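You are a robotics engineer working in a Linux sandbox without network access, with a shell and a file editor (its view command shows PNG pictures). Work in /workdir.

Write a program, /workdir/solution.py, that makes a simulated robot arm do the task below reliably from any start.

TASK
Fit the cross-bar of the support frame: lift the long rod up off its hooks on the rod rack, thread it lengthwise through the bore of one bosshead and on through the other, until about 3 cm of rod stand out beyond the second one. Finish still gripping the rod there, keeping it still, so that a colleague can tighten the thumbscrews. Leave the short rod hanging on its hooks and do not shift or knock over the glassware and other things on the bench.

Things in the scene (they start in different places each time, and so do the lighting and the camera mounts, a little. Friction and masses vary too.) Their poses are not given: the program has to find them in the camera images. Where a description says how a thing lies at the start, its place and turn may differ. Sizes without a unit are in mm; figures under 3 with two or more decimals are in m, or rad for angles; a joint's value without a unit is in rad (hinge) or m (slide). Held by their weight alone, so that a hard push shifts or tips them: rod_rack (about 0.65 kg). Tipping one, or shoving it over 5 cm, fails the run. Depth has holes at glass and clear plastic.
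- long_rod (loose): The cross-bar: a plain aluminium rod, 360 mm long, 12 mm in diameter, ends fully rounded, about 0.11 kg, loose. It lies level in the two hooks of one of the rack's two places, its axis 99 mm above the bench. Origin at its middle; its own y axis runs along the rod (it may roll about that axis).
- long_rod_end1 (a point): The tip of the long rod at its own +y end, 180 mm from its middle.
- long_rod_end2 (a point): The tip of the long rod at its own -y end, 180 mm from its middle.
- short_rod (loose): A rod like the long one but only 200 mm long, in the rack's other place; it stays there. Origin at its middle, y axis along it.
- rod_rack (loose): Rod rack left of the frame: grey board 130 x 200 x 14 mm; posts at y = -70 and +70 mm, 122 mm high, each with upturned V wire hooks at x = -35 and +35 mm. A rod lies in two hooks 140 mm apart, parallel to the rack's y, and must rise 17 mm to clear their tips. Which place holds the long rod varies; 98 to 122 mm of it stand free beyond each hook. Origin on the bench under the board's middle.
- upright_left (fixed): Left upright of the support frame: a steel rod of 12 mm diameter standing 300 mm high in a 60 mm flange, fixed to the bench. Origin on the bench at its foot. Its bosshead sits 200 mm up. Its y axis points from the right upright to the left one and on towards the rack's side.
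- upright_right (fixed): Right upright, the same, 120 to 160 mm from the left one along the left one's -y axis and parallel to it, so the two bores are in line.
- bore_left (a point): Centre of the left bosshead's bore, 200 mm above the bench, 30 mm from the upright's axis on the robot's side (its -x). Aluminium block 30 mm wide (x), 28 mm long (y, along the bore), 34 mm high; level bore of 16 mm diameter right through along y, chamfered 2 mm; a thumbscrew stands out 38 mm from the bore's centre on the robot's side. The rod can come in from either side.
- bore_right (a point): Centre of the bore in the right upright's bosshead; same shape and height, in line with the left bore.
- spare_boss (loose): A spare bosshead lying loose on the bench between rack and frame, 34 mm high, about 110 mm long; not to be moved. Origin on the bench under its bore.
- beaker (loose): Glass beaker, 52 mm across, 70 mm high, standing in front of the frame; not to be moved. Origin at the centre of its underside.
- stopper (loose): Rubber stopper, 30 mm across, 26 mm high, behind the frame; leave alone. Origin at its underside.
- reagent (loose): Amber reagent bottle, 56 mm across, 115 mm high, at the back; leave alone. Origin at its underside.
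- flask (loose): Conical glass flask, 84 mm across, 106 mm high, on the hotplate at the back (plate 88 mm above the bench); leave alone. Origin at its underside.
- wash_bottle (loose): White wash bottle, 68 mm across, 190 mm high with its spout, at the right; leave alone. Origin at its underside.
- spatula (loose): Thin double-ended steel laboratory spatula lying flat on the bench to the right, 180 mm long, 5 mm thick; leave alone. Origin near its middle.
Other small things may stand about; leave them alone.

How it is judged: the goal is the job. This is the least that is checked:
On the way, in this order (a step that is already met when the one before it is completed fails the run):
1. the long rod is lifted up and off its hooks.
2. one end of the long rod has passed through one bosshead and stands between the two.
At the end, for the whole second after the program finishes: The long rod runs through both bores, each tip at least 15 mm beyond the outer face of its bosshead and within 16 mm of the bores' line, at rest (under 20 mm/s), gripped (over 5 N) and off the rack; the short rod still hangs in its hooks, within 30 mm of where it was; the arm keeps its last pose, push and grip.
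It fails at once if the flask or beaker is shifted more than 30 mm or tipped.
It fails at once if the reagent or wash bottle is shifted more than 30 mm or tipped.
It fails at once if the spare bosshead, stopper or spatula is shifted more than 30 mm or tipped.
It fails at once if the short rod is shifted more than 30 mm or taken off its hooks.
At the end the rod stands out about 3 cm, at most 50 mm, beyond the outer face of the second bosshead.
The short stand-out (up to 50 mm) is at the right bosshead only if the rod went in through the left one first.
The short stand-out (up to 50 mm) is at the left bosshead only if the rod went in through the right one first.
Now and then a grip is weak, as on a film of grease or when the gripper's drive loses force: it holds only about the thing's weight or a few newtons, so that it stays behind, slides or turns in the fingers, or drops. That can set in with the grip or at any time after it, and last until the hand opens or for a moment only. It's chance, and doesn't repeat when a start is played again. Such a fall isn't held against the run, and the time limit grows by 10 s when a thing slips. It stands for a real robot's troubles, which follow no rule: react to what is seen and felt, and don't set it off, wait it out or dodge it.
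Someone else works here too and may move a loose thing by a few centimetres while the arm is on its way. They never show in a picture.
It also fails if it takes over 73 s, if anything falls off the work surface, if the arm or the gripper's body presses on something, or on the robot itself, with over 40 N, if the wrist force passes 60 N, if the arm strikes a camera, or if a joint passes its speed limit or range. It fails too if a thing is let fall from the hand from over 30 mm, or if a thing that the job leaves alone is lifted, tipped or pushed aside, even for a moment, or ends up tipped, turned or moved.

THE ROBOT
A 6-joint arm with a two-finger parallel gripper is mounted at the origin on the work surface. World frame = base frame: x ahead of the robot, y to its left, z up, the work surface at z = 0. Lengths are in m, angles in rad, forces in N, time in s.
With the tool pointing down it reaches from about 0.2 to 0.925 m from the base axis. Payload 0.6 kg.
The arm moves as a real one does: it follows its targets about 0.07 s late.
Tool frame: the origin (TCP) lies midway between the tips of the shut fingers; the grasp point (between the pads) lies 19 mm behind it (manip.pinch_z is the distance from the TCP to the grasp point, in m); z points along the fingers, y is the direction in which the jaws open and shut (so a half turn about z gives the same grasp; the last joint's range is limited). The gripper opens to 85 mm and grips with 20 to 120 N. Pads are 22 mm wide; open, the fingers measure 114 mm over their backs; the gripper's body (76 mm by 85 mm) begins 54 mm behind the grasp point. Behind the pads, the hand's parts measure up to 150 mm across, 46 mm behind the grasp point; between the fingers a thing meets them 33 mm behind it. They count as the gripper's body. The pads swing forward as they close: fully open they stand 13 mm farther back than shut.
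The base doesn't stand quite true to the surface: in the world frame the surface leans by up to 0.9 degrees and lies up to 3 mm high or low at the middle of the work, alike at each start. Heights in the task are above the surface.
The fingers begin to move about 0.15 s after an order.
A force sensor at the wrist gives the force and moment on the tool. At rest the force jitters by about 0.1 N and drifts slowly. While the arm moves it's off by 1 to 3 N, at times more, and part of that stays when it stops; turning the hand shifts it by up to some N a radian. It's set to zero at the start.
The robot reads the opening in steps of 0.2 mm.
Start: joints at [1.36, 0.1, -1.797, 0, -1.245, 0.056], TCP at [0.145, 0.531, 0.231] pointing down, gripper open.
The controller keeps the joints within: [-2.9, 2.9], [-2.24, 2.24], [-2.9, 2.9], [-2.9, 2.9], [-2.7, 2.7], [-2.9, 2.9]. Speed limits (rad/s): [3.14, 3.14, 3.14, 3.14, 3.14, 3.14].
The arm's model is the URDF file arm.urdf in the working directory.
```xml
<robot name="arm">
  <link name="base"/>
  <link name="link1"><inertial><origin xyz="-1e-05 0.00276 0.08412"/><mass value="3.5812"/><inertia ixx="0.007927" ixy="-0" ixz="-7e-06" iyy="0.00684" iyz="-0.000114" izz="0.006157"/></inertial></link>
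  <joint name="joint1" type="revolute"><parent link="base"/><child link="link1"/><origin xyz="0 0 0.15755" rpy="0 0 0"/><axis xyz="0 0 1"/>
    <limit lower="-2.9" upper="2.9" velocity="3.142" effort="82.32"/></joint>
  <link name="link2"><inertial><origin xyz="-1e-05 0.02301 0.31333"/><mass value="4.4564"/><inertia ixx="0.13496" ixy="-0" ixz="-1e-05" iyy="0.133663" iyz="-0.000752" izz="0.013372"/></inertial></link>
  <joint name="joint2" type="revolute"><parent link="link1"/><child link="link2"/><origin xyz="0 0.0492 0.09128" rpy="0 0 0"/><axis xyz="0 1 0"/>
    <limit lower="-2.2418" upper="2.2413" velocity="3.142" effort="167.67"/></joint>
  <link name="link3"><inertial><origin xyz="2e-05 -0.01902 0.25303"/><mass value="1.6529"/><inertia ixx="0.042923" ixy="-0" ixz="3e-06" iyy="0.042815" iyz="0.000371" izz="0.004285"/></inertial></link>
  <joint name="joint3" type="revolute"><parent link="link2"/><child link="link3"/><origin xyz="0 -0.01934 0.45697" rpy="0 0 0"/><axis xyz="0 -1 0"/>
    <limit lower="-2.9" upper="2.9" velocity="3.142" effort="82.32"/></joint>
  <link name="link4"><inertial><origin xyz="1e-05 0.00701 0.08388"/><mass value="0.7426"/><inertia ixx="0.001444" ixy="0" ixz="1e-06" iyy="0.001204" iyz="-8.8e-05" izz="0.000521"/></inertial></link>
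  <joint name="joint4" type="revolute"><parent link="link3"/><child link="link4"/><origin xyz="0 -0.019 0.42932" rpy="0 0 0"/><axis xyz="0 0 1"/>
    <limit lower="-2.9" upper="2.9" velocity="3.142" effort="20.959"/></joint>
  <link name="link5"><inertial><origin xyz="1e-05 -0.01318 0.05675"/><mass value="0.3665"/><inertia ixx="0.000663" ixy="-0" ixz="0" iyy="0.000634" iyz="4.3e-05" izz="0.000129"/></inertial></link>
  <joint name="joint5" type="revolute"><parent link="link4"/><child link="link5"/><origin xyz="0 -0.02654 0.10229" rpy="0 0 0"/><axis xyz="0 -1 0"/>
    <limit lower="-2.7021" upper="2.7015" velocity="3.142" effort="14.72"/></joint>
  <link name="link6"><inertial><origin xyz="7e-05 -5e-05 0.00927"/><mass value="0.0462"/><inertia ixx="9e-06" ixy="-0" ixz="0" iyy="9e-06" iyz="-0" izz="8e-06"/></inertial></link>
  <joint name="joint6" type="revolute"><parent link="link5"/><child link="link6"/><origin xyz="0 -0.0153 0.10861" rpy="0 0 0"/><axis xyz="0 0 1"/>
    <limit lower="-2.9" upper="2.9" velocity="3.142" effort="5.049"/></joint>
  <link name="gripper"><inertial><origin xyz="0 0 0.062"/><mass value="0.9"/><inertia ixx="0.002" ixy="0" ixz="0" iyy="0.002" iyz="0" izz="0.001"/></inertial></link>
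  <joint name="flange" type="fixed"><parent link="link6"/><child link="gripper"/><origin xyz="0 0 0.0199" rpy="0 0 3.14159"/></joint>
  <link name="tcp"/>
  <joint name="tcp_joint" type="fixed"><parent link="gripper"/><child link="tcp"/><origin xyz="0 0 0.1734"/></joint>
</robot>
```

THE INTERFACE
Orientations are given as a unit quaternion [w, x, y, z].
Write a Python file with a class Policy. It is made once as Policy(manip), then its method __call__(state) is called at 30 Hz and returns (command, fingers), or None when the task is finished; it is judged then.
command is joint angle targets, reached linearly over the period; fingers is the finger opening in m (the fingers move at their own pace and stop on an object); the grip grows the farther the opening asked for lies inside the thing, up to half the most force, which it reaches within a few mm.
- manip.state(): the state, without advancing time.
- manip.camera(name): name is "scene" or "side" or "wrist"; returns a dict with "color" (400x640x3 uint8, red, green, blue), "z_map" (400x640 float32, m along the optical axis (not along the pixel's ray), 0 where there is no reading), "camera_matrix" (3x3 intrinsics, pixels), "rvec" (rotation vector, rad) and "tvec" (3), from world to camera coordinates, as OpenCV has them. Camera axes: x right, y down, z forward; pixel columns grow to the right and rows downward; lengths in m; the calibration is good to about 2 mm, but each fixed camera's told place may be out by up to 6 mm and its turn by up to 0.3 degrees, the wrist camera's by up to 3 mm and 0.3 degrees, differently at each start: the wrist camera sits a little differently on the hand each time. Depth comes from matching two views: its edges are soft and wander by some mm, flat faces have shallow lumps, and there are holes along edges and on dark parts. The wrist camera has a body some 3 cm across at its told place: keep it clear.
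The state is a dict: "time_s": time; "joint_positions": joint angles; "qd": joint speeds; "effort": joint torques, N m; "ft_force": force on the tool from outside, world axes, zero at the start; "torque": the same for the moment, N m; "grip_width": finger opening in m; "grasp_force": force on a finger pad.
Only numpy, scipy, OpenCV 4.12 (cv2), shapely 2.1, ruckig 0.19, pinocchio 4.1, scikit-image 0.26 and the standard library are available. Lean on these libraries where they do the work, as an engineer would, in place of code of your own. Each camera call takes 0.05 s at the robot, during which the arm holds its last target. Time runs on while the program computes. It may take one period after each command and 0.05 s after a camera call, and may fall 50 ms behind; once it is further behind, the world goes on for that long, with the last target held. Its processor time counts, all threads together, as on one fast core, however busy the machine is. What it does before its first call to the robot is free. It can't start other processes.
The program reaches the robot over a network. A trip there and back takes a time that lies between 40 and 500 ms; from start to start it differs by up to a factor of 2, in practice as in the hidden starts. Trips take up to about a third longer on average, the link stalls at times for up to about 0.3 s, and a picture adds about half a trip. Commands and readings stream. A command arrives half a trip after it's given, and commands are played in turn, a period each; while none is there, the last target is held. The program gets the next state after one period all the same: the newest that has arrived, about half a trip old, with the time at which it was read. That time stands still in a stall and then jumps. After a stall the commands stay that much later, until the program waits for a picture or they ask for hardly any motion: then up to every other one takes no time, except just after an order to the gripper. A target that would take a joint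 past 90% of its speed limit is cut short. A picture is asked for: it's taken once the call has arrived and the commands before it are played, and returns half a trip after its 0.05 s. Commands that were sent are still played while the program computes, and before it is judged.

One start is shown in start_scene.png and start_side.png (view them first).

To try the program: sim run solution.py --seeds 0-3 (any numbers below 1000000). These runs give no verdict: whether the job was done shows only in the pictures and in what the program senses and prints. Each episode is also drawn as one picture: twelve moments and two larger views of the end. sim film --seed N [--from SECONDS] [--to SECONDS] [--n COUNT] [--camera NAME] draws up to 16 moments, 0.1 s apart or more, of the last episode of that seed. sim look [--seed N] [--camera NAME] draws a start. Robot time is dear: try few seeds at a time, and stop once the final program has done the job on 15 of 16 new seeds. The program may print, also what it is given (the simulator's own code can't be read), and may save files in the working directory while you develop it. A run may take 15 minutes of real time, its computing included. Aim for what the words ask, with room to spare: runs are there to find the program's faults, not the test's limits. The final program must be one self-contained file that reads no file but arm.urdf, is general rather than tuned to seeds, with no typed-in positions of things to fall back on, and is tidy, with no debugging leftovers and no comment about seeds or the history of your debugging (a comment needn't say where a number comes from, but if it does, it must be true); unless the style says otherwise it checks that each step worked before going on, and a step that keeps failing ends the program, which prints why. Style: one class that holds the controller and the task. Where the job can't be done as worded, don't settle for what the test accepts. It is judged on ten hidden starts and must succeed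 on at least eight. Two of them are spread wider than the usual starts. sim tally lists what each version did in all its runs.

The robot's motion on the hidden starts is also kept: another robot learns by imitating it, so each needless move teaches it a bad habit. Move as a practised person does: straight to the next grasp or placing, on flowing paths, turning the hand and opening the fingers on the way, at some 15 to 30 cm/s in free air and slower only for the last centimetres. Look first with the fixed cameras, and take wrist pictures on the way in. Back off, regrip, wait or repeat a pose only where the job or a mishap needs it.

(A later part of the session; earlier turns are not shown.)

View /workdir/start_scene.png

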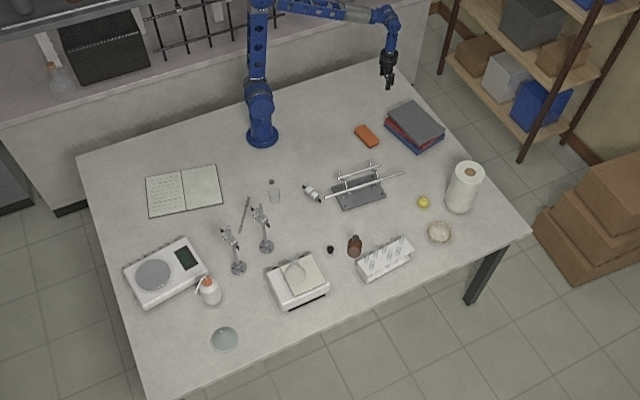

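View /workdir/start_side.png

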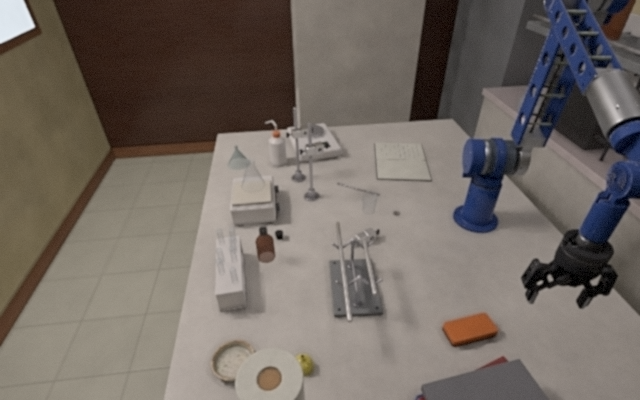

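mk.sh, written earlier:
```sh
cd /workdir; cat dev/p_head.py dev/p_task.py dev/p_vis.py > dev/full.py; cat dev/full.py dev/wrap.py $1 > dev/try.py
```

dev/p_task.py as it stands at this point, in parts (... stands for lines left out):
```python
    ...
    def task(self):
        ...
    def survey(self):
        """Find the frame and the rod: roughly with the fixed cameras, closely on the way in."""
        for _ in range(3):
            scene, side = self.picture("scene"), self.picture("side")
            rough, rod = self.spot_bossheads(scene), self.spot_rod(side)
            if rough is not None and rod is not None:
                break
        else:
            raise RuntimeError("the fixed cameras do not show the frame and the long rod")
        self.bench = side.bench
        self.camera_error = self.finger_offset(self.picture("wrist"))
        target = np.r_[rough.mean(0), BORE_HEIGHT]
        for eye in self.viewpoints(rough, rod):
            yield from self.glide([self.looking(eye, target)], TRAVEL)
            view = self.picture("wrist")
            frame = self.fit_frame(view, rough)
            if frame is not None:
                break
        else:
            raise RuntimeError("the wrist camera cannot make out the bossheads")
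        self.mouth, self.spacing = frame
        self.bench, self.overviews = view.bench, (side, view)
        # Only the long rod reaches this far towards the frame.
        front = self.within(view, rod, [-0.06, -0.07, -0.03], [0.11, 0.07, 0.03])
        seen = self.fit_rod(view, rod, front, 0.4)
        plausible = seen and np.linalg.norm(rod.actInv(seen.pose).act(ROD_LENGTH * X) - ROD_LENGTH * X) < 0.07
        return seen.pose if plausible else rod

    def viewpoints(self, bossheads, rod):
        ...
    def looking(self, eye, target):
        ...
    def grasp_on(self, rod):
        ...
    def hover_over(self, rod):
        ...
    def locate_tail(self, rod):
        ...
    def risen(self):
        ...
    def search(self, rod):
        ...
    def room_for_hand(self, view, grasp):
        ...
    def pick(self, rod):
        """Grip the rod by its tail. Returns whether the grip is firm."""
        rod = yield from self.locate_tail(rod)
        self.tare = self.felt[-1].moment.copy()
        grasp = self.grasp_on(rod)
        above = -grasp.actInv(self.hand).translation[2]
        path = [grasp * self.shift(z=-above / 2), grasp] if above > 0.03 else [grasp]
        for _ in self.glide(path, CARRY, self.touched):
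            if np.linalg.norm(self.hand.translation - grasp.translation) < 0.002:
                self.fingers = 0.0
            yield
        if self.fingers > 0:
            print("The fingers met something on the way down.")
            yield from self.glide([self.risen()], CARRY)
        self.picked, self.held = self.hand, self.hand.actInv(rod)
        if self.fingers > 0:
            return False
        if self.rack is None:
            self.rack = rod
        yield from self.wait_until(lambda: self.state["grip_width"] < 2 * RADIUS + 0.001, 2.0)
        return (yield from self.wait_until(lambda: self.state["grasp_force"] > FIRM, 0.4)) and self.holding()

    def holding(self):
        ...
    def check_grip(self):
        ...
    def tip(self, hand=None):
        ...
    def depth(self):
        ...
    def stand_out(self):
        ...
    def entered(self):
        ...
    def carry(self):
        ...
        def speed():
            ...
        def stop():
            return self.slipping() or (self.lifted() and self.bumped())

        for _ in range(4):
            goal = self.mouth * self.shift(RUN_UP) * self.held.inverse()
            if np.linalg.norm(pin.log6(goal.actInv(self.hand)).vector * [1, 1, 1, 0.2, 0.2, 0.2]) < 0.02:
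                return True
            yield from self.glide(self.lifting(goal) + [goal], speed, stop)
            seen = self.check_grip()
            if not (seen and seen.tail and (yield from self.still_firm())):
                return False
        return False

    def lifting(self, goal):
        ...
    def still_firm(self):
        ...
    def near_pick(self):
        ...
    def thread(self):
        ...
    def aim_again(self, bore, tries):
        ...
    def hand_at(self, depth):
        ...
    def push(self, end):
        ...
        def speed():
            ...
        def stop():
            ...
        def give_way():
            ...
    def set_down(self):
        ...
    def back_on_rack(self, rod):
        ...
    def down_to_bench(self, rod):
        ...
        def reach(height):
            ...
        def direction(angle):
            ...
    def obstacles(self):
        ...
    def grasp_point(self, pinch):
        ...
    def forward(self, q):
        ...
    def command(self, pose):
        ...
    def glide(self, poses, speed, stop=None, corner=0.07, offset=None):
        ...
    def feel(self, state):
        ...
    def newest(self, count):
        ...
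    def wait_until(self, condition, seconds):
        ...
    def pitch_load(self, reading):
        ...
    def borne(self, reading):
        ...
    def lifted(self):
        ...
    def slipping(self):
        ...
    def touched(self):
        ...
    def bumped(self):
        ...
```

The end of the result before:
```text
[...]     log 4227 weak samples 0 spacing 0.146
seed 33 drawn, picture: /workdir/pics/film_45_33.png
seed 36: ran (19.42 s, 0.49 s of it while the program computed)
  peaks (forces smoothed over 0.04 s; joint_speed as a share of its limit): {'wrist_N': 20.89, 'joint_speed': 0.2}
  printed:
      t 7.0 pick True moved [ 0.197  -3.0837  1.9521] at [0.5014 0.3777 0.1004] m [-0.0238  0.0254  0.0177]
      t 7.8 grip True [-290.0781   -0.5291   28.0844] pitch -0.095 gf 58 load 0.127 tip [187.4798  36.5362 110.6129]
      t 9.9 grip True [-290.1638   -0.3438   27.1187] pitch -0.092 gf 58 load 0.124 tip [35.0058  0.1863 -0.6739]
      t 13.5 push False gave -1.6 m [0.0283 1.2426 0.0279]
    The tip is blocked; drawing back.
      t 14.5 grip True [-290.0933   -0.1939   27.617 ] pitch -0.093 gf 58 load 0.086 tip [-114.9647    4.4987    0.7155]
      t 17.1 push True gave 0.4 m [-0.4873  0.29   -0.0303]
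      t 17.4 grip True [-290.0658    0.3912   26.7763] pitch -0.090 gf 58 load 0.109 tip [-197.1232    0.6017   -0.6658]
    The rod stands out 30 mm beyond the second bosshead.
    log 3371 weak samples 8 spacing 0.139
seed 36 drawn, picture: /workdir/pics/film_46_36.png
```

```bash
cd /workdir; python - <<'E'
s=open('dev/p_task.py').read()
s=s.replace('''            if frame is not None:
                break
''','''            if frame is not None:
                break
            print("The bossheads are not clear from here.")
''')
s=s.replace('''                return False
        return False

    def lifting''','''                return False
        raise RuntimeError("cannot bring the rod's tip before the bore")

    def lifting''')
open('dev/p_task.py','w').write(s)
E
sh dev/mk.sh; cp dev/full.py solution.py; awk 'length>112' solution.py; sed -n 290,600p solution.py; sim run solution.py --seeds 100-115 | grep -v drawn
```

```text
            if not (seen and seen.tail and (yield from self.still_firm())):
                return False
        raise RuntimeError("cannot bring the rod's tip before the bore")

    def lifting(self, goal):
        """Poses that raise the rod, level, to the bores' height without its tip meeting the frame."""
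        rod = self.hand * self.held
        level = self.pose_along(rod.translation, rod.rotation[:, 0] * [1, 1, 0], -Z) * self.held.inverse()
        place = self.hand.translation
        top = pin.SE3(level.rotation, np.r_[place[:2], goal.translation[2]])
        turn = np.linalg.norm(pin.log3(top.rotation.T @ goal.rotation))
        swing = 2 * (ROD_LENGTH - TAIL) * (1 - np.cos(turn / 2))    # allows for the tip's arc
        back = 0.015 + swing - self.tip(top)[0]
        if back <= 0:
            return [top]
        clear = pin.SE3(self.hand.rotation, np.r_[place[:2], max(place[2], 0.15)])
        return [clear, self.shift(*(back * self.mouth.rotation[:, 0])) * top]

    def still_firm(self):
        """Whether the grip can carry on. A rod that has sunk onto something is tried by tilting it up."""
        if self.state["grasp_force"] < FIRM or self.held.rotation[0, 0] < 0.7:
            return False
        if (yield from self.wait_until(lambda: self.borne(self.felt[-1]), 0.1)):
            return True
        if self.near_pick():
            return False
        yield from self.glide([self.hand * self.turned(-0.1 * Y)], SLIDE)
        return bool(self.check_grip()) and self.borne(self.felt[-1])

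    def near_pick(self):
        return np.linalg.norm((self.hand.translation - self.picked.translation)[:2]) < 0.015

    def thread(self):
        """Take the gripped rod through both bores. Returns False if it needs a new grip."""
        misses = [0, 0]
        for _ in range(10):
            if not self.entered() and not (yield from self.carry()):
                return False
            # The fingers stay clear of the left bosshead even if the rod has slid in them.
            end = min(self.spacing + 2 * BLOCK[0] + STAND_OUT, -self.held.translation[0] - 0.045)
            arrived = yield from self.push(end)
            if not arrived and self.bumped():
                print("The tip is blocked; drawing back.")
                yield from self.glide([self.hand_at(self.depth() - 0.03)], SLIDE)
                bore = int(self.depth() > self.spacing / 2)
                self.aim_again(bore, misses[bore])
                misses[bore] += 1
            seen = self.check_grip()
            if not (seen and seen.tail):
                return False
            if not self.entered():
                if not (yield from self.still_firm()):
                    return False
            elif arrived:
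                return abs(self.stand_out() - STAND_OUT) < 0.005 and self.state["grasp_force"] > FIRM
        raise RuntimeError("the rod does not go through the bores")

    def aim_again(self, bore, tries):
        """Try a spot beside the last one. For the second bore the rod swivels in the first."""
        if tries == 4:
            raise RuntimeError("the tip keeps missing the bore")
        if bore == 0:
            aside, up = ((0.005, 0), (-0.010, 0), (0.005, 0.005), (0, -0.010))[tries]
            self.mouth, self.aim_height = self.mouth * self.shift(y=aside), self.aim_height + up
        else:
            turn = (0.006, -0.012, 0.018, -0.024)[tries] / self.spacing
            self.mouth = self.mouth * self.shift(-BLOCK[0]) * self.turned(turn * Z) * self.shift(BLOCK[0])

    def hand_at(self, depth):
        return self.mouth * self.shift(-depth) * self.held.inverse()

    def push(self, end):
        """Slide the rod along the bores' line, creeping into each bore and giving way sideways."""
        supported, aimed = self.entered(), self.mouth
        if not supported:
            self.tare[[0, 2]] = np.median([reading.moment for reading in self.felt], axis=0)[[0, 2]]

        def speed():
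            reached = -self.tip(self.felt[-1].hand)[0]
            gaps = [face - 0.007 - self.depth() for face in (0.0, self.spacing) if reached < face + RADIUS]
            return min(SLIDE, np.sqrt(CREEP ** 2 + 0.5 * max(min(gaps, default=1.0), 0.0)))

        def stop():
            return self.bumped() or (not supported and self.slipping())

        def give_way():
            # A sideways force on the rod both rolls and yaws the wrist sensor.
            twist = np.median([(reading.moment - self.tare) @ (X + Z) for reading in self.newest(3)])
            if abs(twist) > 0.06:
                aside = aimed.actInv(self.mouth.translation)[1] - np.sign(twist) * 0.006 * DT
                self.mouth = aimed * self.shift(y=np.clip(aside, -0.008, 0.008))
            return self.mouth.translation - aimed.translation

        path = [self.hand_at(self.depth() if supported else -0.012), self.hand_at(end)]
        return (yield from self.glide(path, speed, stop, corner=0.008, offset=give_way))

    # ------------------------------------------------------------ after a slip

    def set_down(self):
        """Bring a badly held rod to rest, so that the fingers can open without dropping it."""
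        if not self.holding():
            return
        rod = self.hand * self.held
        if self.entered():
            if self.depth() < self.spacing + 0.01:
                # In one bore only: tilt it down until it wedges there by its own weight.
                bore = self.mouth * self.shift(-BLOCK[0])
                wedged = bore * self.turned(-0.15 * Y) * self.shift(BLOCK[0] - self.depth())
                yield from self.glide([wedged * self.held.inverse()], SLIDE, self.bumped)
            return
        goal = self.picked if self.near_pick() else self.back_on_rack(rod)
        if goal is None:
            path = self.down_to_bench(rod)
            self.held = self.shift(self.held.translation[0] / self.held.rotation[0, 0], z=0.01)
        else:
            over = np.r_[goal.translation[:2], self.hand.translation[2]]
            path = [pin.SE3(goal.rotation, over), goal]
            self.held = self.shift(self.held.translation[0] / self.held.rotation[0, 0])
        yield from self.glide(path, SLIDE, corner=0.03)

    def back_on_rack(self, rod):
        """The hand's pose that lays the tail in its hook again, or None if the tip is down beside the rack."""
        on_rack = self.rack.actInv(rod)
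        far, near = (ROD_LENGTH / 2 + side * HOOK_SPAN / 2 for side in (-1, 1))
        along = (far - on_rack.translation[0]) / on_rack.rotation[0, 0]
        rest = on_rack.act(along * X)
        if on_rack.translation[2] < -0.03:
            rest = far * X
        elif not (0 < along < ROD_LENGTH - TAIL and abs(rest[1]) < 0.1 and -0.04 < rest[2] < 0.015):
            return None
        laid = self.pose_along(near * X, near * X - rest * [1, 1, 0], Z) * self.shift(-near)
        return self.grasp_on(self.rack * laid)

    def down_to_bench(self, rod):
        """Hand poses that swing the dangling rod to a free strip of bench and lay it there."""
        things = cKDTree(self.obstacles())
        hand = self.bench.actInv(self.hand.translation)
        heading = np.arctan2(*self.hand.rotation[1::-1, 0])
        lever = -self.held.translation[0] / self.held.rotation[0, 0]
        low = self.manip.pinch_z + 0.004

        def reach(height):
            return np.sqrt(np.maximum(lever ** 2 - (height - RADIUS) ** 2, 0))

        def direction(angle):
            return np.stack([np.cos(angle), np.sin(angle), 0 * angle], -1)

        # Each plan drags the tip by (dx, dy) and turns about it, and then lowers the hand.
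        plans = np.mgrid[-0.16:0.17:0.04, -0.04:0.13:0.04, -1.05:1.06:0.15].reshape(3, -1).T
        tip = np.r_[hand[:2], RADIUS] - reach(hand[2]) * direction(heading)
        cost = np.linalg.norm(plans * [1, 1, 0.15], axis=1) * 0.05
        stages = [(share, hand[2]) for share in np.linspace(0.2, 1, 5)]
        stages += [(1, height) for height in np.linspace(hand[2], low, 6)[1:]]
        hands = []
        for share, height in stages:
            tips = tip + share * plans * [1, 1, 0]
            axes = direction(heading + share * plans[:, 2])
            grips = tips + reach(height) * axes + (height - RADIUS) * Z
            hands.append((grips, axes))
            shaft = [(tips + (grips - tips) * s / lever, 0.025) for s in np.arange(0, ROD_LENGTH + 0.01, 0.03)]
            body = [(grips + x * axes + z * Z, r) for x, z, r in
                    ((0, 0, 0.045), (0, 0.05, 0.075), (0, 0.11, 0.06), (0.078, 0.123, 0.035))]
            for centres, radius in shaft + body:
                cost += radius - np.minimum(things.query(centres, distance_upper_bound=radius)[0], radius)
        cost += np.abs(np.hypot(grips[:, 0], grips[:, 1]) - 0.53) > 0.25
        best = cost.argmin()
        return [self.bench * self.pose_along(grips[best], axes[best], -Z)
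                for grips, axes in hands[2::2] + hands[-1:]]

    def obstacles(self):
        """Points, in bench axes, on the things seen at the start, the long rod excepted."""
        found = []
        for view in self.overviews:
            own = self.within(view, self.rack, [-0.02, -0.015, -0.015], [ROD_LENGTH + 0.02, 0.015, 0.04])
            points = view.points[(view.height > 0.011) & (view.height < 0.3) & ~own]
            found.append(self.apply(view.bench.inverse(), points))
            # Glass gives no depth: it may stand anywhere along the rays through the large holes.
            v, u = np.nonzero(ndimage.binary_erosion(view.depth == 0, np.ones((7, 7))))
            camera = view.bench.actInv(view.camera)
            rays = np.column_stack([u, v, np.ones(len(u))]) @ np.linalg.inv(view.K).T @ camera.rotation.T
            rays = rays[rays[:, 2] < -0.1]
            for height in (0.01, 0.04, 0.07):
                found.append(camera.translation + rays * (height - camera.translation[2]) / rays[:, 2:])
        points = np.vstack(found)
        return self.thinned(points[np.abs(points[:, :2] - [0.5, 0]).max(1) < 0.7], 0.008)

    # ---------------------------------------------------------------- controller

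    def grasp_point(self, pinch):
        tcp = self.model.frames[self.model.getFrameId("tcp")]
        return pin.Frame("grasp", tcp.parentJoint, tcp.placement * self.shift(z=-pinch), pin.FrameType.OP_FRAME)

    def forward(self, q):
        pin.framesForwardKinematics(self.model, self.data, q)
        return self.data.oMf[self.grasp_frame].copy()

    def command(self, pose):
        """Set the joint targets for a hand pose close to the present one."""
        q = self.q.copy()
        for _ in range(10):
            error = pin.log6(self.forward(q).actInv(pose)).vector
            if np.abs(error).max() < 1e-6:
                break
            J = pin.computeFrameJacobian(self.model, self.data, q, self.grasp_frame)
            q += np.linalg.solve(J.T @ J + 1e-6 * np.eye(6), J.T @ error)
        in_range = np.all(np.abs(q) < self.model.upperPositionLimit - 0.03)
        if not in_range or np.abs(error).max() > 1e-3 or np.abs(q - self.q).max() > 2.7 * DT:
            raise RuntimeError("the path leads out of the arm's reach")
        self.q, self.hand = q, pose

    def glide(self, poses, speed, stop=None, corner=0.07, offset=None):
        """Move the hand smoothly through poses, rounding the corners.

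        speed is a number or a function, and offset() is added to the path as it goes.
        The hand brakes early if stop() turns true. Returns whether it arrived.
        """
        start = self.hand.rotation.copy()
        knots = np.array([np.r_[pose.translation, TURN_RADIUS * pin.log3(pose.rotation @ start.T)]
                          for pose in [self.hand] + poses])
        u = np.linspace(0, 1, 60)[:, None]
        path = [knots[:1]]
        for i in range(1, len(knots) - 1):
            ends = []
            for j in (i - 1, i + 1):
                leg = knots[j] - knots[i]
                share = 0.9 if j in (0, len(knots) - 1) else 0.5
                ends.append(knots[i] + leg * min(share, corner / (np.linalg.norm(leg) + 1e-9)))
            path.append((1 - u) ** 2 * ends[0] + 2 * u * (1 - u) * knots[i] + u ** 2 * ends[1])
        path = np.vstack(path + [knots[-1:]])
        distance = np.r_[0, np.cumsum(np.linalg.norm(np.diff(path, axis=0), axis=1))]

        timing, request, step = Ruckig(1, DT), InputParameter(1), OutputParameter(1)
        request.target_position = [distance[-1]]
        request.max_acceleration, request.max_jerk = [0.6], [4.0]
        result, arrived = Result.Working, True
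        while result == Result.Working:
            request.max_velocity = [speed() if callable(speed) else speed]
            if arrived and stop is not None and stop():
                arrived = False
                request.control_interface = ControlInterface.Velocity
                request.max_acceleration, request.max_jerk = [1.5], [25.0]
            result = timing.update(request, step)
            step.pass_to_input(request)
            point = np.array([np.interp(step.new_position[0], distance, column) for column in path.T])
            if offset is not None:
                point[:3] += offset()
            self.command(pin.SE3(pin.exp3(point[3:] / TURN_RADIUS) @ start, point[:3]))
            yield
        return arrived

    def feel(self, state):
        """Keep the wrist sensor's reading, in hand axes, less the hand's own weight and inertia."""
        self.state = state
        q, time = np.asarray(state["joint_positions"]), state["time_s"]
        if self.felt and time <= self.felt[-1].time:
            return
        hand = self.forward(q)
        turn = hand.rotation
        J = pin.computeFrameJacobian(self.model, self.data, q, self.grasp_frame, pin.LOCAL_WORLD_ALIGNED)
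        velocity = J[:3] @ state["qd"]
        acceleration = np.zeros(3)
        if self.felt:
            acceleration = (velocity - self.felt[-1].velocity) / max(time - self.felt[-1].time, DT)
        own = HAND_MOMENT * np.cross(turn[:, 2], -9.81 * Z - acceleration)
        self.felt.append(SimpleNamespace(
            time=time, hand=hand, velocity=velocity, grip=state["grasp_force"], force=state["ft_force"],
            moment=turn.T @ (state["torque"] - own)))

    def newest(self, count):
        return list(self.felt)[-count:]

    def wait_until(self, condition, seconds):
        """Hold still until condition() is true. Returns whether it came true in time."""
        for _ in range(round(seconds / DT)):
            if condition():
                return True
            yield
        return False

    def pitch_load(self, reading):
        """The moment about the grasp point with which the rod's tip pulls down."""
        return reading.moment[1] - self.tare[1] + ROD_WEIGHT * SENSOR_LEVER * reading.hand.rotation[2, 0]

    def borne(self, reading):
        """Whether the hand bears the overhang of the rod, as only a firm grip can."""
        middle = reading.hand.rotation @ self.held.act(ROD_LENGTH / 2 * X)
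        return self.pitch_load(reading) > 0.45 * ROD_WEIGHT * np.hypot(middle[0], middle[1])

    def lifted(self):
        """Whether the last few readings all come from after the rod had to leave its rest."""
        return self.newest(3)[0].hand.translation[2] > self.picked.translation[2] + 0.010

    def slipping(self):
        recent = self.newest(3)
        weak = all(reading.grip < FIRM for reading in recent)
        return weak or (self.lifted() and not any(map(self.borne, recent)))

    def touched(self):
        return all(np.linalg.norm(reading.force) > TOUCH for reading in self.newest(2))

    def bumped(self):
        return all(np.abs(reading.moment).max() > BUMP for reading in self.newest(2))

    # ------------------------------------------------------------------ geometry

    @staticmethod
    def unit(v):
        return v / np.linalg.norm(v)

    @staticmethod
    def shift(x=0.0, y=0.0, z=0.0):
seed 100: ran (15.18 s, 0.45 s of it while the program computed)
  peaks (forces smoothed over 0.04 s; joint_speed as a share of its limit): {'wrist_N': 2.14, 'joint_speed': 0.24}
  printed:
    The rod stands out 30 mm beyond the second bosshead.
seed 101: ran (14.86 s, 0.42 s of it while the program computed)
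  peaks (forces smoothed over 0.04 s; joint_speed as a share of its limit): {'wrist_N': 1.54, 'joint_speed': 0.23}
  printed:
    The rod stands out 30 mm beyond the second bosshead.
seed 102: ran (16.29 s, 0.42 s of it while the program computed)
  peaks (forces smoothed over 0.04 s; joint_speed as a share of its limit): {'wrist_N': 1.78, 'joint_speed': 0.26}
  printed:
    The rod stands out 30 mm beyond the second bosshead.
seed 103: ran (15.76 s, 0.42 s of it while the program computed)
  peaks (forces smoothed over 0.04 s; joint_speed as a share of its limit): {'wrist_N': 2.06, 'joint_speed': 0.24}
  printed:
    The rod stands out 30 mm beyond the second bosshead.
seed 104: ran (16.09 s, 0.31 s of it while the program computed)
  peaks (forces smoothed over 0.04 s; joint_speed as a share of its limit): {'wrist_N': 2.19, 'joint_speed': 0.24}
  printed:
    The rod stands out 30 mm beyond the second bosshead.
seed 105: ran (14.44 s, 0.38 s of it while the program computed)
  peaks (forces smoothed over 0.04 s; joint_speed as a share of its limit): {'wrist_N': 1.57, 'joint_speed': 0.22}
  printed:
    The rod stands out 30 mm beyond the second bosshead.
seed 106: ran (15.47 s, 0.45 s of it while the program computed)
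  peaks (forces smoothed over 0.04 s; joint_speed as a share of its limit): {'wrist_N': 1.88, 'joint_speed': 0.19}
  printed:
    The rod stands out 30 mm beyond the second bosshead.
seed 107: ran (16.06 s, 0.38 s of it while the program computed)
  peaks (forces smoothed over 0.04 s; joint_speed as a share of its limit): {'wrist_N': 1.6, 'joint_speed': 0.26}
  printed:
    The rod stands out 30 mm beyond the second bosshead.
seed 108: ran (15.47 s, 0.42 s of it while the program computed)
  peaks (forces smoothed over 0.04 s; joint_speed as a share of its limit): {'wrist_N': 1.83, 'joint_speed': 0.23}
  printed:
    The rod stands out 30 mm beyond the second bosshead.
seed 109: ran (16.2 s, 0.44 s of it while the program computed)
  peaks (forces smoothed over 0.04 s; joint_speed as a share of its limit): {'wrist_N': 1.81, 'joint_speed': 0.22}
  printed:
    The rod stands out 30 mm beyond the second bosshead.
seed 110: ran (17.26 s, 0.49 s of it while the program computed)
  peaks (forces smoothed over 0.04 s; joint_speed as a share of its limit): {'wrist_N': 2.05, 'joint_speed': 0.21}
  printed:
    Taking a new grip.
    The rod stands out 30 mm beyond the second bosshead.
seed 111: ran (15.42 s, 0.39 s of it while the program computed)
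  peaks (forces smoothed over 0.04 s; joint_speed as a share of its limit): {'wrist_N': 1.81, 'joint_speed': 0.27}
  printed:
    The rod stands out 30 mm beyond the second bosshead.
seed 112: ran (14.87 s, 0.32 s of it while the program computed)
  peaks (forces smoothed over 0.04 s; joint_speed as a share of its limit): {'wrist_N': 2.03, 'joint_speed': 0.26}
  printed:
    The rod stands out 30 mm beyond the second bosshead.
seed 113: ran (15.8 s, 0.34 s of it while the program computed)
  peaks (forces smoothed over 0.04 s; joint_speed as a share of its limit): {'wrist_N': 1.8, 'joint_speed': 0.2}
  printed:
    The rod stands out 30 mm beyond the second bosshead.
seed 114: ran (16.07 s, 0.34 s of it while the program computed)
  peaks (forces smoothed over 0.04 s; joint_speed as a share of its limit): {'wrist_N': 1.96, 'joint_speed': 0.23}
  printed:
    The rod stands out 30 mm beyond the second bosshead.
seed 115: ran (16.22 s, 0.48 s of it while the program computed)
  peaks (forces smoothed over 0.04 s; joint_speed as a share of its limit): {'wrist_N': 2.0, 'joint_speed': 0.2}
  printed:
    The rod stands out 30 mm beyond the second bosshead.
16 run
```

```bash
cd /workdir; sim film --seed 100 --from 15 --n 1 --camera scene; python -c "
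import cv2,glob;f=sorted(glob.glob('pics/part_*_100.png'))[-1];print(cv2.imread(f).shape)"; ls pics | tail -30; sim tally | tail -8
```

```text
picture: /workdir/pics/part_4_100.png
(450, 1200, 3)
film_44_35.png
film_44_36.png
film_44_37.png
film_45_33.png
film_46_36.png
film_62_100.png
film_62_101.png
film_62_102.png
film_62_103.png
film_62_104.png
film_62_105.png
film_62_106.png
film_62_107.png
film_62_108.png
film_62_109.png
film_62_110.png
film_62_111.png
film_62_112.png
film_62_113.png
film_62_114.png
film_62_115.png
film_8_0.png
film_8_1.png
film_8_2.png
film_8_3.png
part_0_14.png
part_1_20.png
part_2_20.png
part_3_22.png
part_4_100.png
version 17, dev/try_22.py: 1 runs, on seeds 22; peak wrist force 2 N, highest fall 1 mm, largest shift of a thing to be left alone 0 mm
version 18, dev/try_23.py: 1 runs, on seeds 23; peak wrist force 62 N, highest fall 8 mm, largest shift of a thing to be left alone 20 mm
version 19, dev/try_24.py: 1 runs, on seeds 24; peak wrist force 2 N, highest fall 140 mm, largest shift of a thing to be left alone 0 mm
version 20, dev/try_23.py: 1 runs, on seeds 23; peak wrist force 3 N, highest fall 8 mm, largest shift of a thing to be left alone 0 mm
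version 21, dev/try.py: 8 runs, on seeds 30-37; peak wrist force 19 N, highest fall 0 mm, largest shift of a thing to be left alone 0 mm
version 22, dev/try_33.py: 1 runs, on seeds 33; peak wrist force 2 N, highest fall 0 mm, largest shift of a thing to be left alone 0 mm
version 23, dev/try_36.py: 1 runs, on seeds 36; peak wrist force 21 N, highest fall 0 mm, largest shift of a thing to be left alone 0 mm
version 24, solution.py as it stands: 16 runs, on seeds 100-115; peak wrist force 2 N, highest fall 0 mm, largest shift of a thing to be left alone 0 mm
```

```bash
cd /workdir; for s in $(seq 101 115); do sim film --seed $s --from 30 --n 1 --camera scene >/dev/null 2>&1 || echo fail $s; done; python - <<'E'
import cv2,glob,numpy as np
ims=[]
for s in range(100,116):
    f=sorted(glob.glob(f'pics/part_*_{s}.png'))
    im=cv2.imread(f[-1])[150:300,165:385] if f else cv2.resize(cv2.imread(f'pics/film_62_{s}.png')[450:675,900:],None,fx=2,fy=2)[150:300,165:385]
    ims.append(cv2.putText(cv2.resize(im,None,fx=2.2,fy=2.2,interpolation=cv2.INTER_CUBIC),str(s),(5,20),0,.7,(0,0,255),2))
cv2.imwrite('dev/o.png',np.vstack([np.hstack(ims[i:i+4]) for i in range(0,16,4)]))
E
sim tally | head -17
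```

View /workdir/dev/o.png

View /workdir/pics/film_62_110.png

```text
versions 1-12: 28 runs
version 13, dev/try_20.py: 1 runs, on seeds 20; peak wrist force 60 N, highest fall 151 mm, largest shift of a thing to be left alone 0 mm
version 14, dev/try_15.py: 1 runs, on seeds 15; peak wrist force 2 N, highest fall 0 mm, largest shift of a thing to be left alone 0 mm
version 15, dev/try_20.py: 1 runs, on seeds 20; peak wrist force 2 N, highest fall 151 mm, largest shift of a thing to be left alone 0 mm
version 16, dev/try_21.py: 1 runs, on seeds 21; peak wrist force 2 N, highest fall 23 mm, largest shift of a thing to be left alone 1 mm
version 17, dev/try_22.py: 1 runs, on seeds 22; peak wrist force 2 N, highest fall 1 mm, largest shift of a thing to be left alone 0 mm
version 18, dev/try_23.py: 1 runs, on seeds 23; peak wrist force 62 N, highest fall 8 mm, largest shift of a thing to be left alone 20 mm
version 19, dev/try_24.py: 1 runs, on seeds 24; peak wrist force 2 N, highest fall 140 mm, largest shift of a thing to be left alone 0 mm
version 20, dev/try_23.py: 1 runs, on seeds 23; peak wrist force 3 N, highest fall 8 mm, largest shift of a thing to be left alone 0 mm
version 21, dev/try.py: 8 runs, on seeds 30-37; peak wrist force 19 N, highest fall 0 mm, largest shift of a thing to be left alone 0 mm
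version 22, dev/try_33.py: 1 runs, on seeds 33; peak wrist force 2 N, highest fall 0 mm, largest shift of a thing to be left alone 0 mm
version 23, dev/try_36.py: 1 runs, on seeds 36; peak wrist force 21 N, highest fall 0 mm, largest shift of a thing to be left alone 0 mm
version 24, solution.py as it stands: 16 runs, on seeds 100-115; peak wrist force 2 N, highest fall 0 mm, largest shift of a thing to be left alone 0 mm
```

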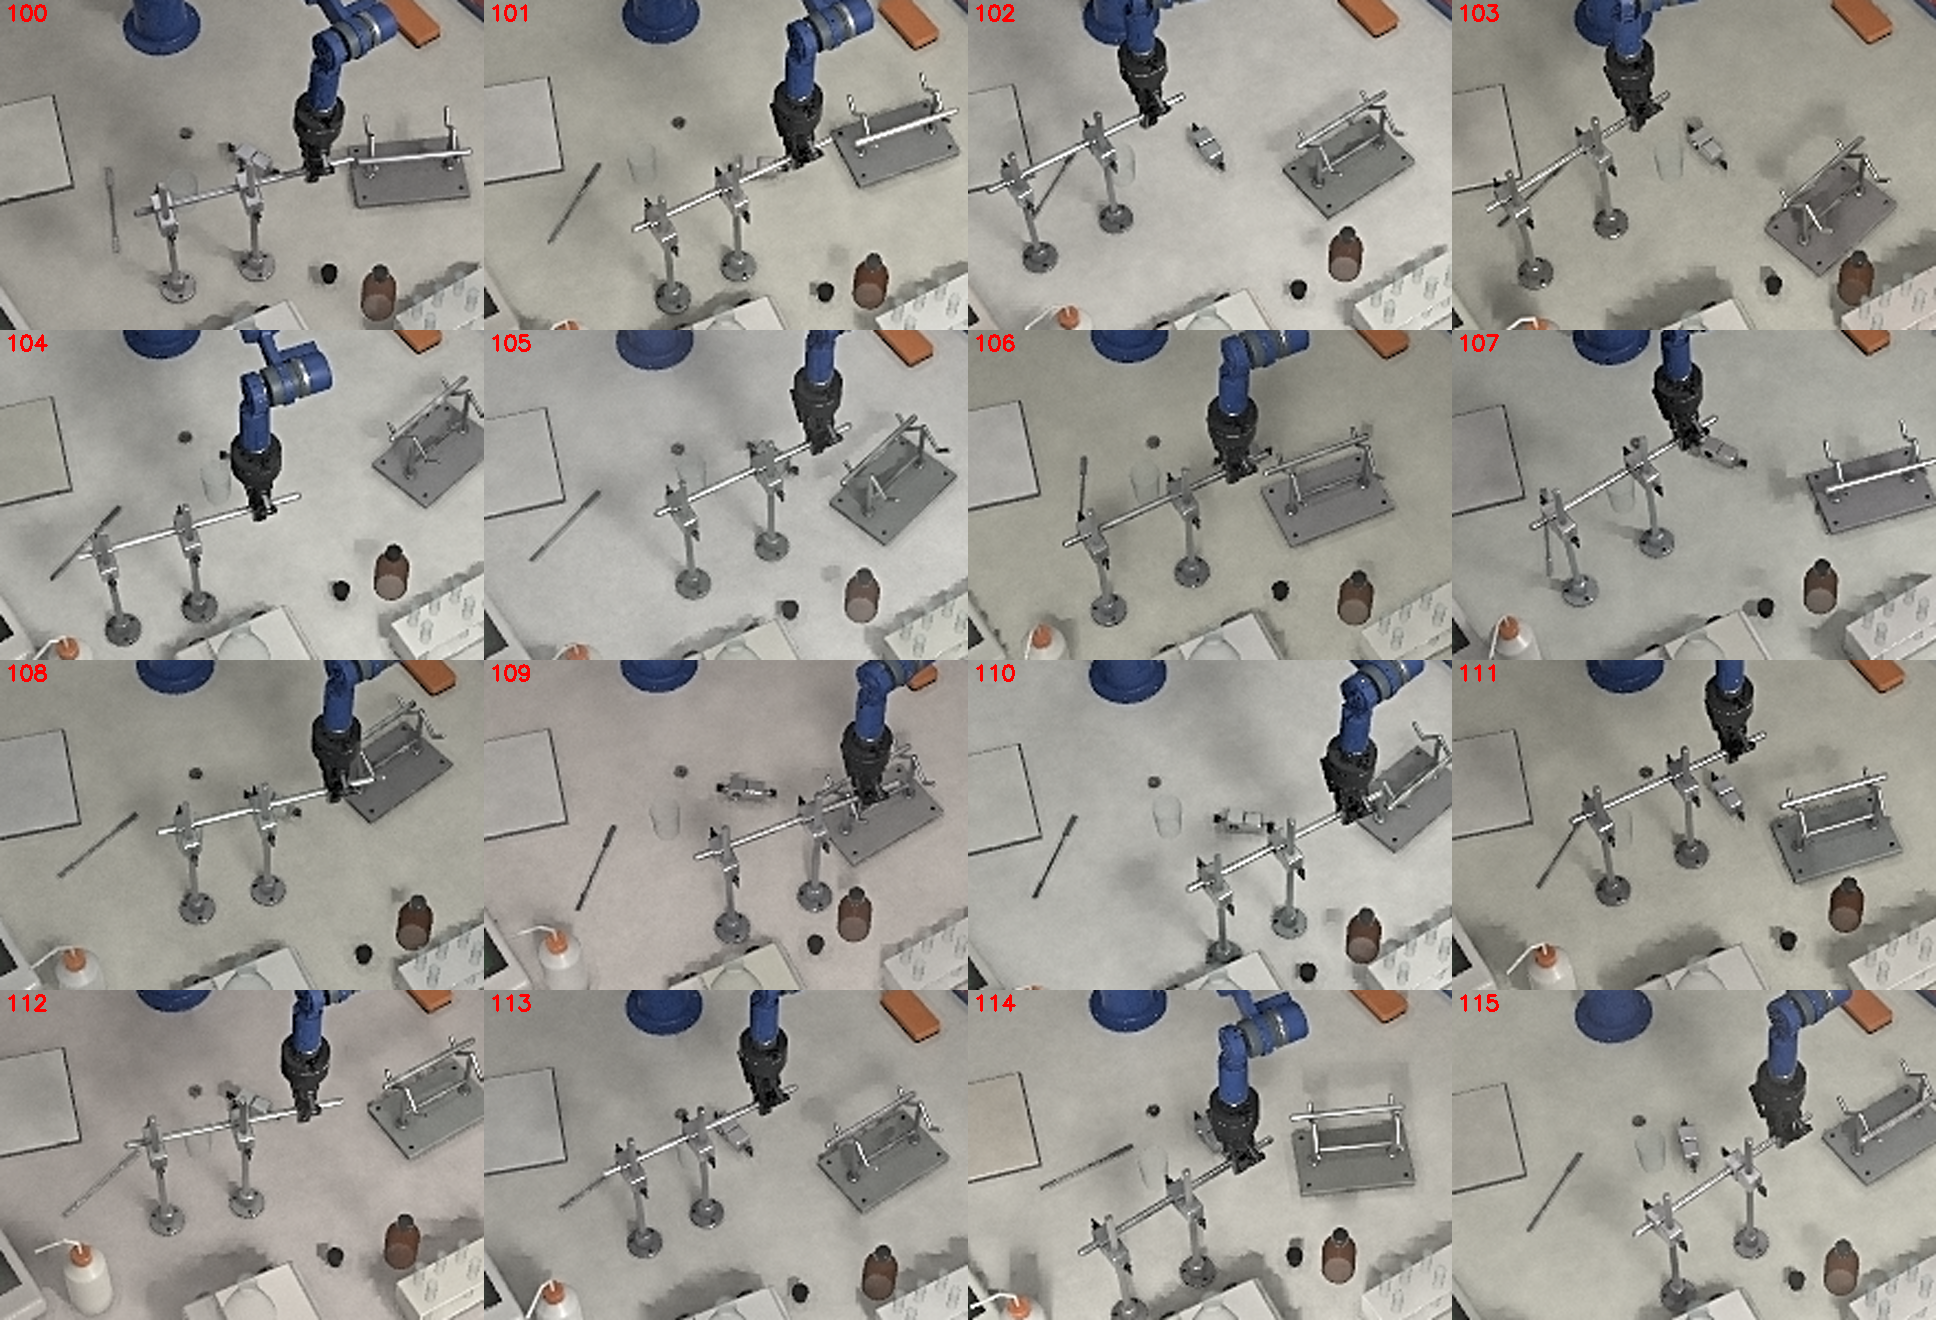

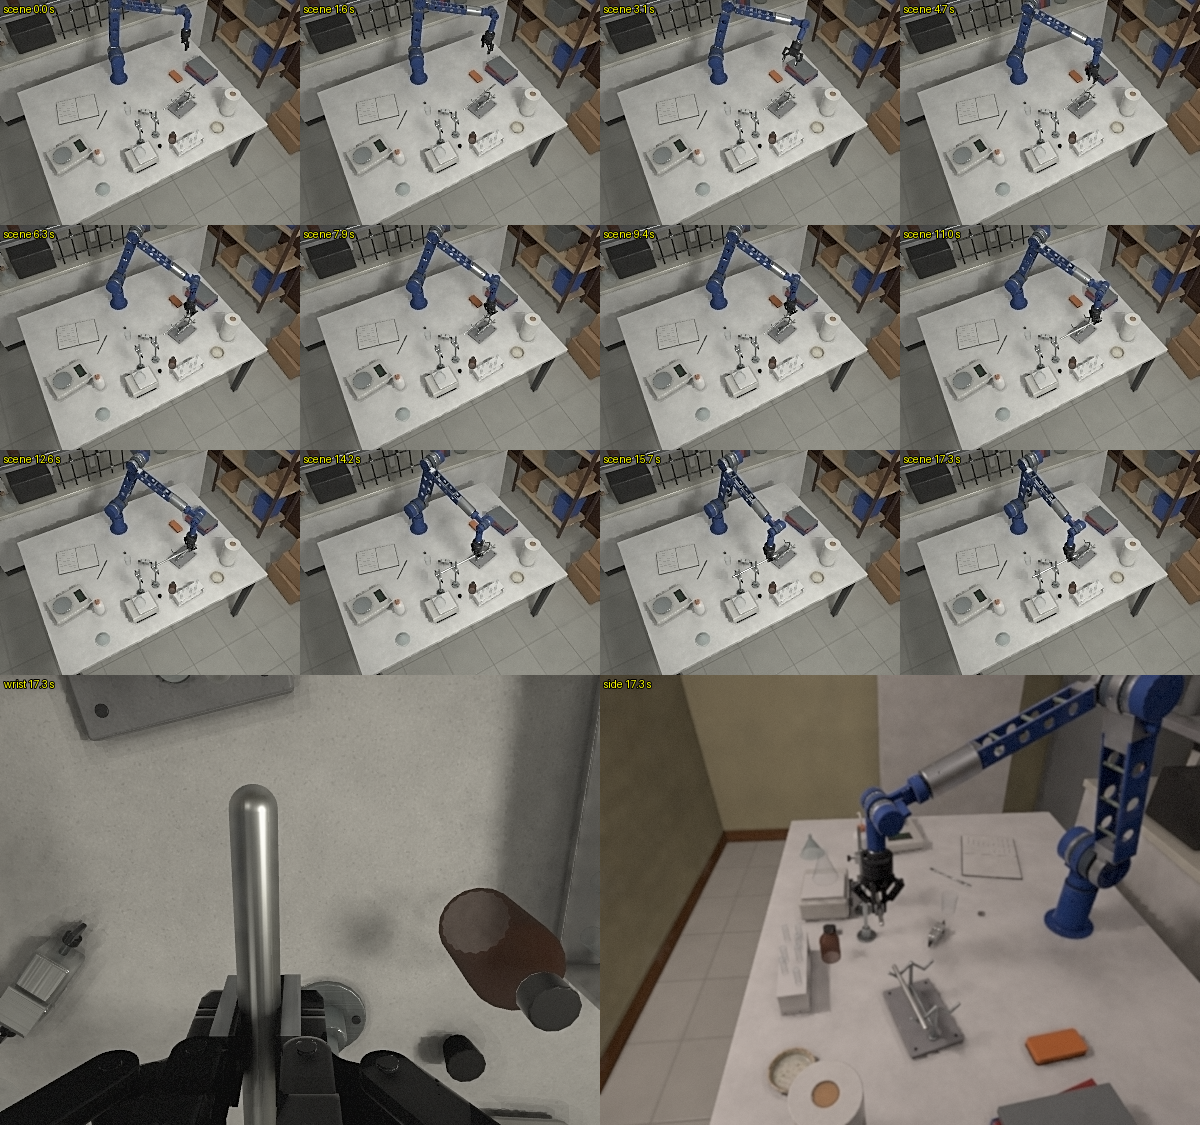

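```bash
cd /workdir; grep -nEi 'dbg|seed|pickle|open\(|dev/|TODO' solution.py; grep -c '^class ' solution.py; wc -l solution.py; cmp solution.py dev/full.py && echo unchanged
```

```text
791:        def in_the_open(p, points):
801:            return (np.sqrt(sizes) * in_the_open(p, points)).reshape(2, -1).sum(1)
832:            found &= in_the_open(p, outline(p)[0])
1
1006 solution.py
unchanged
```

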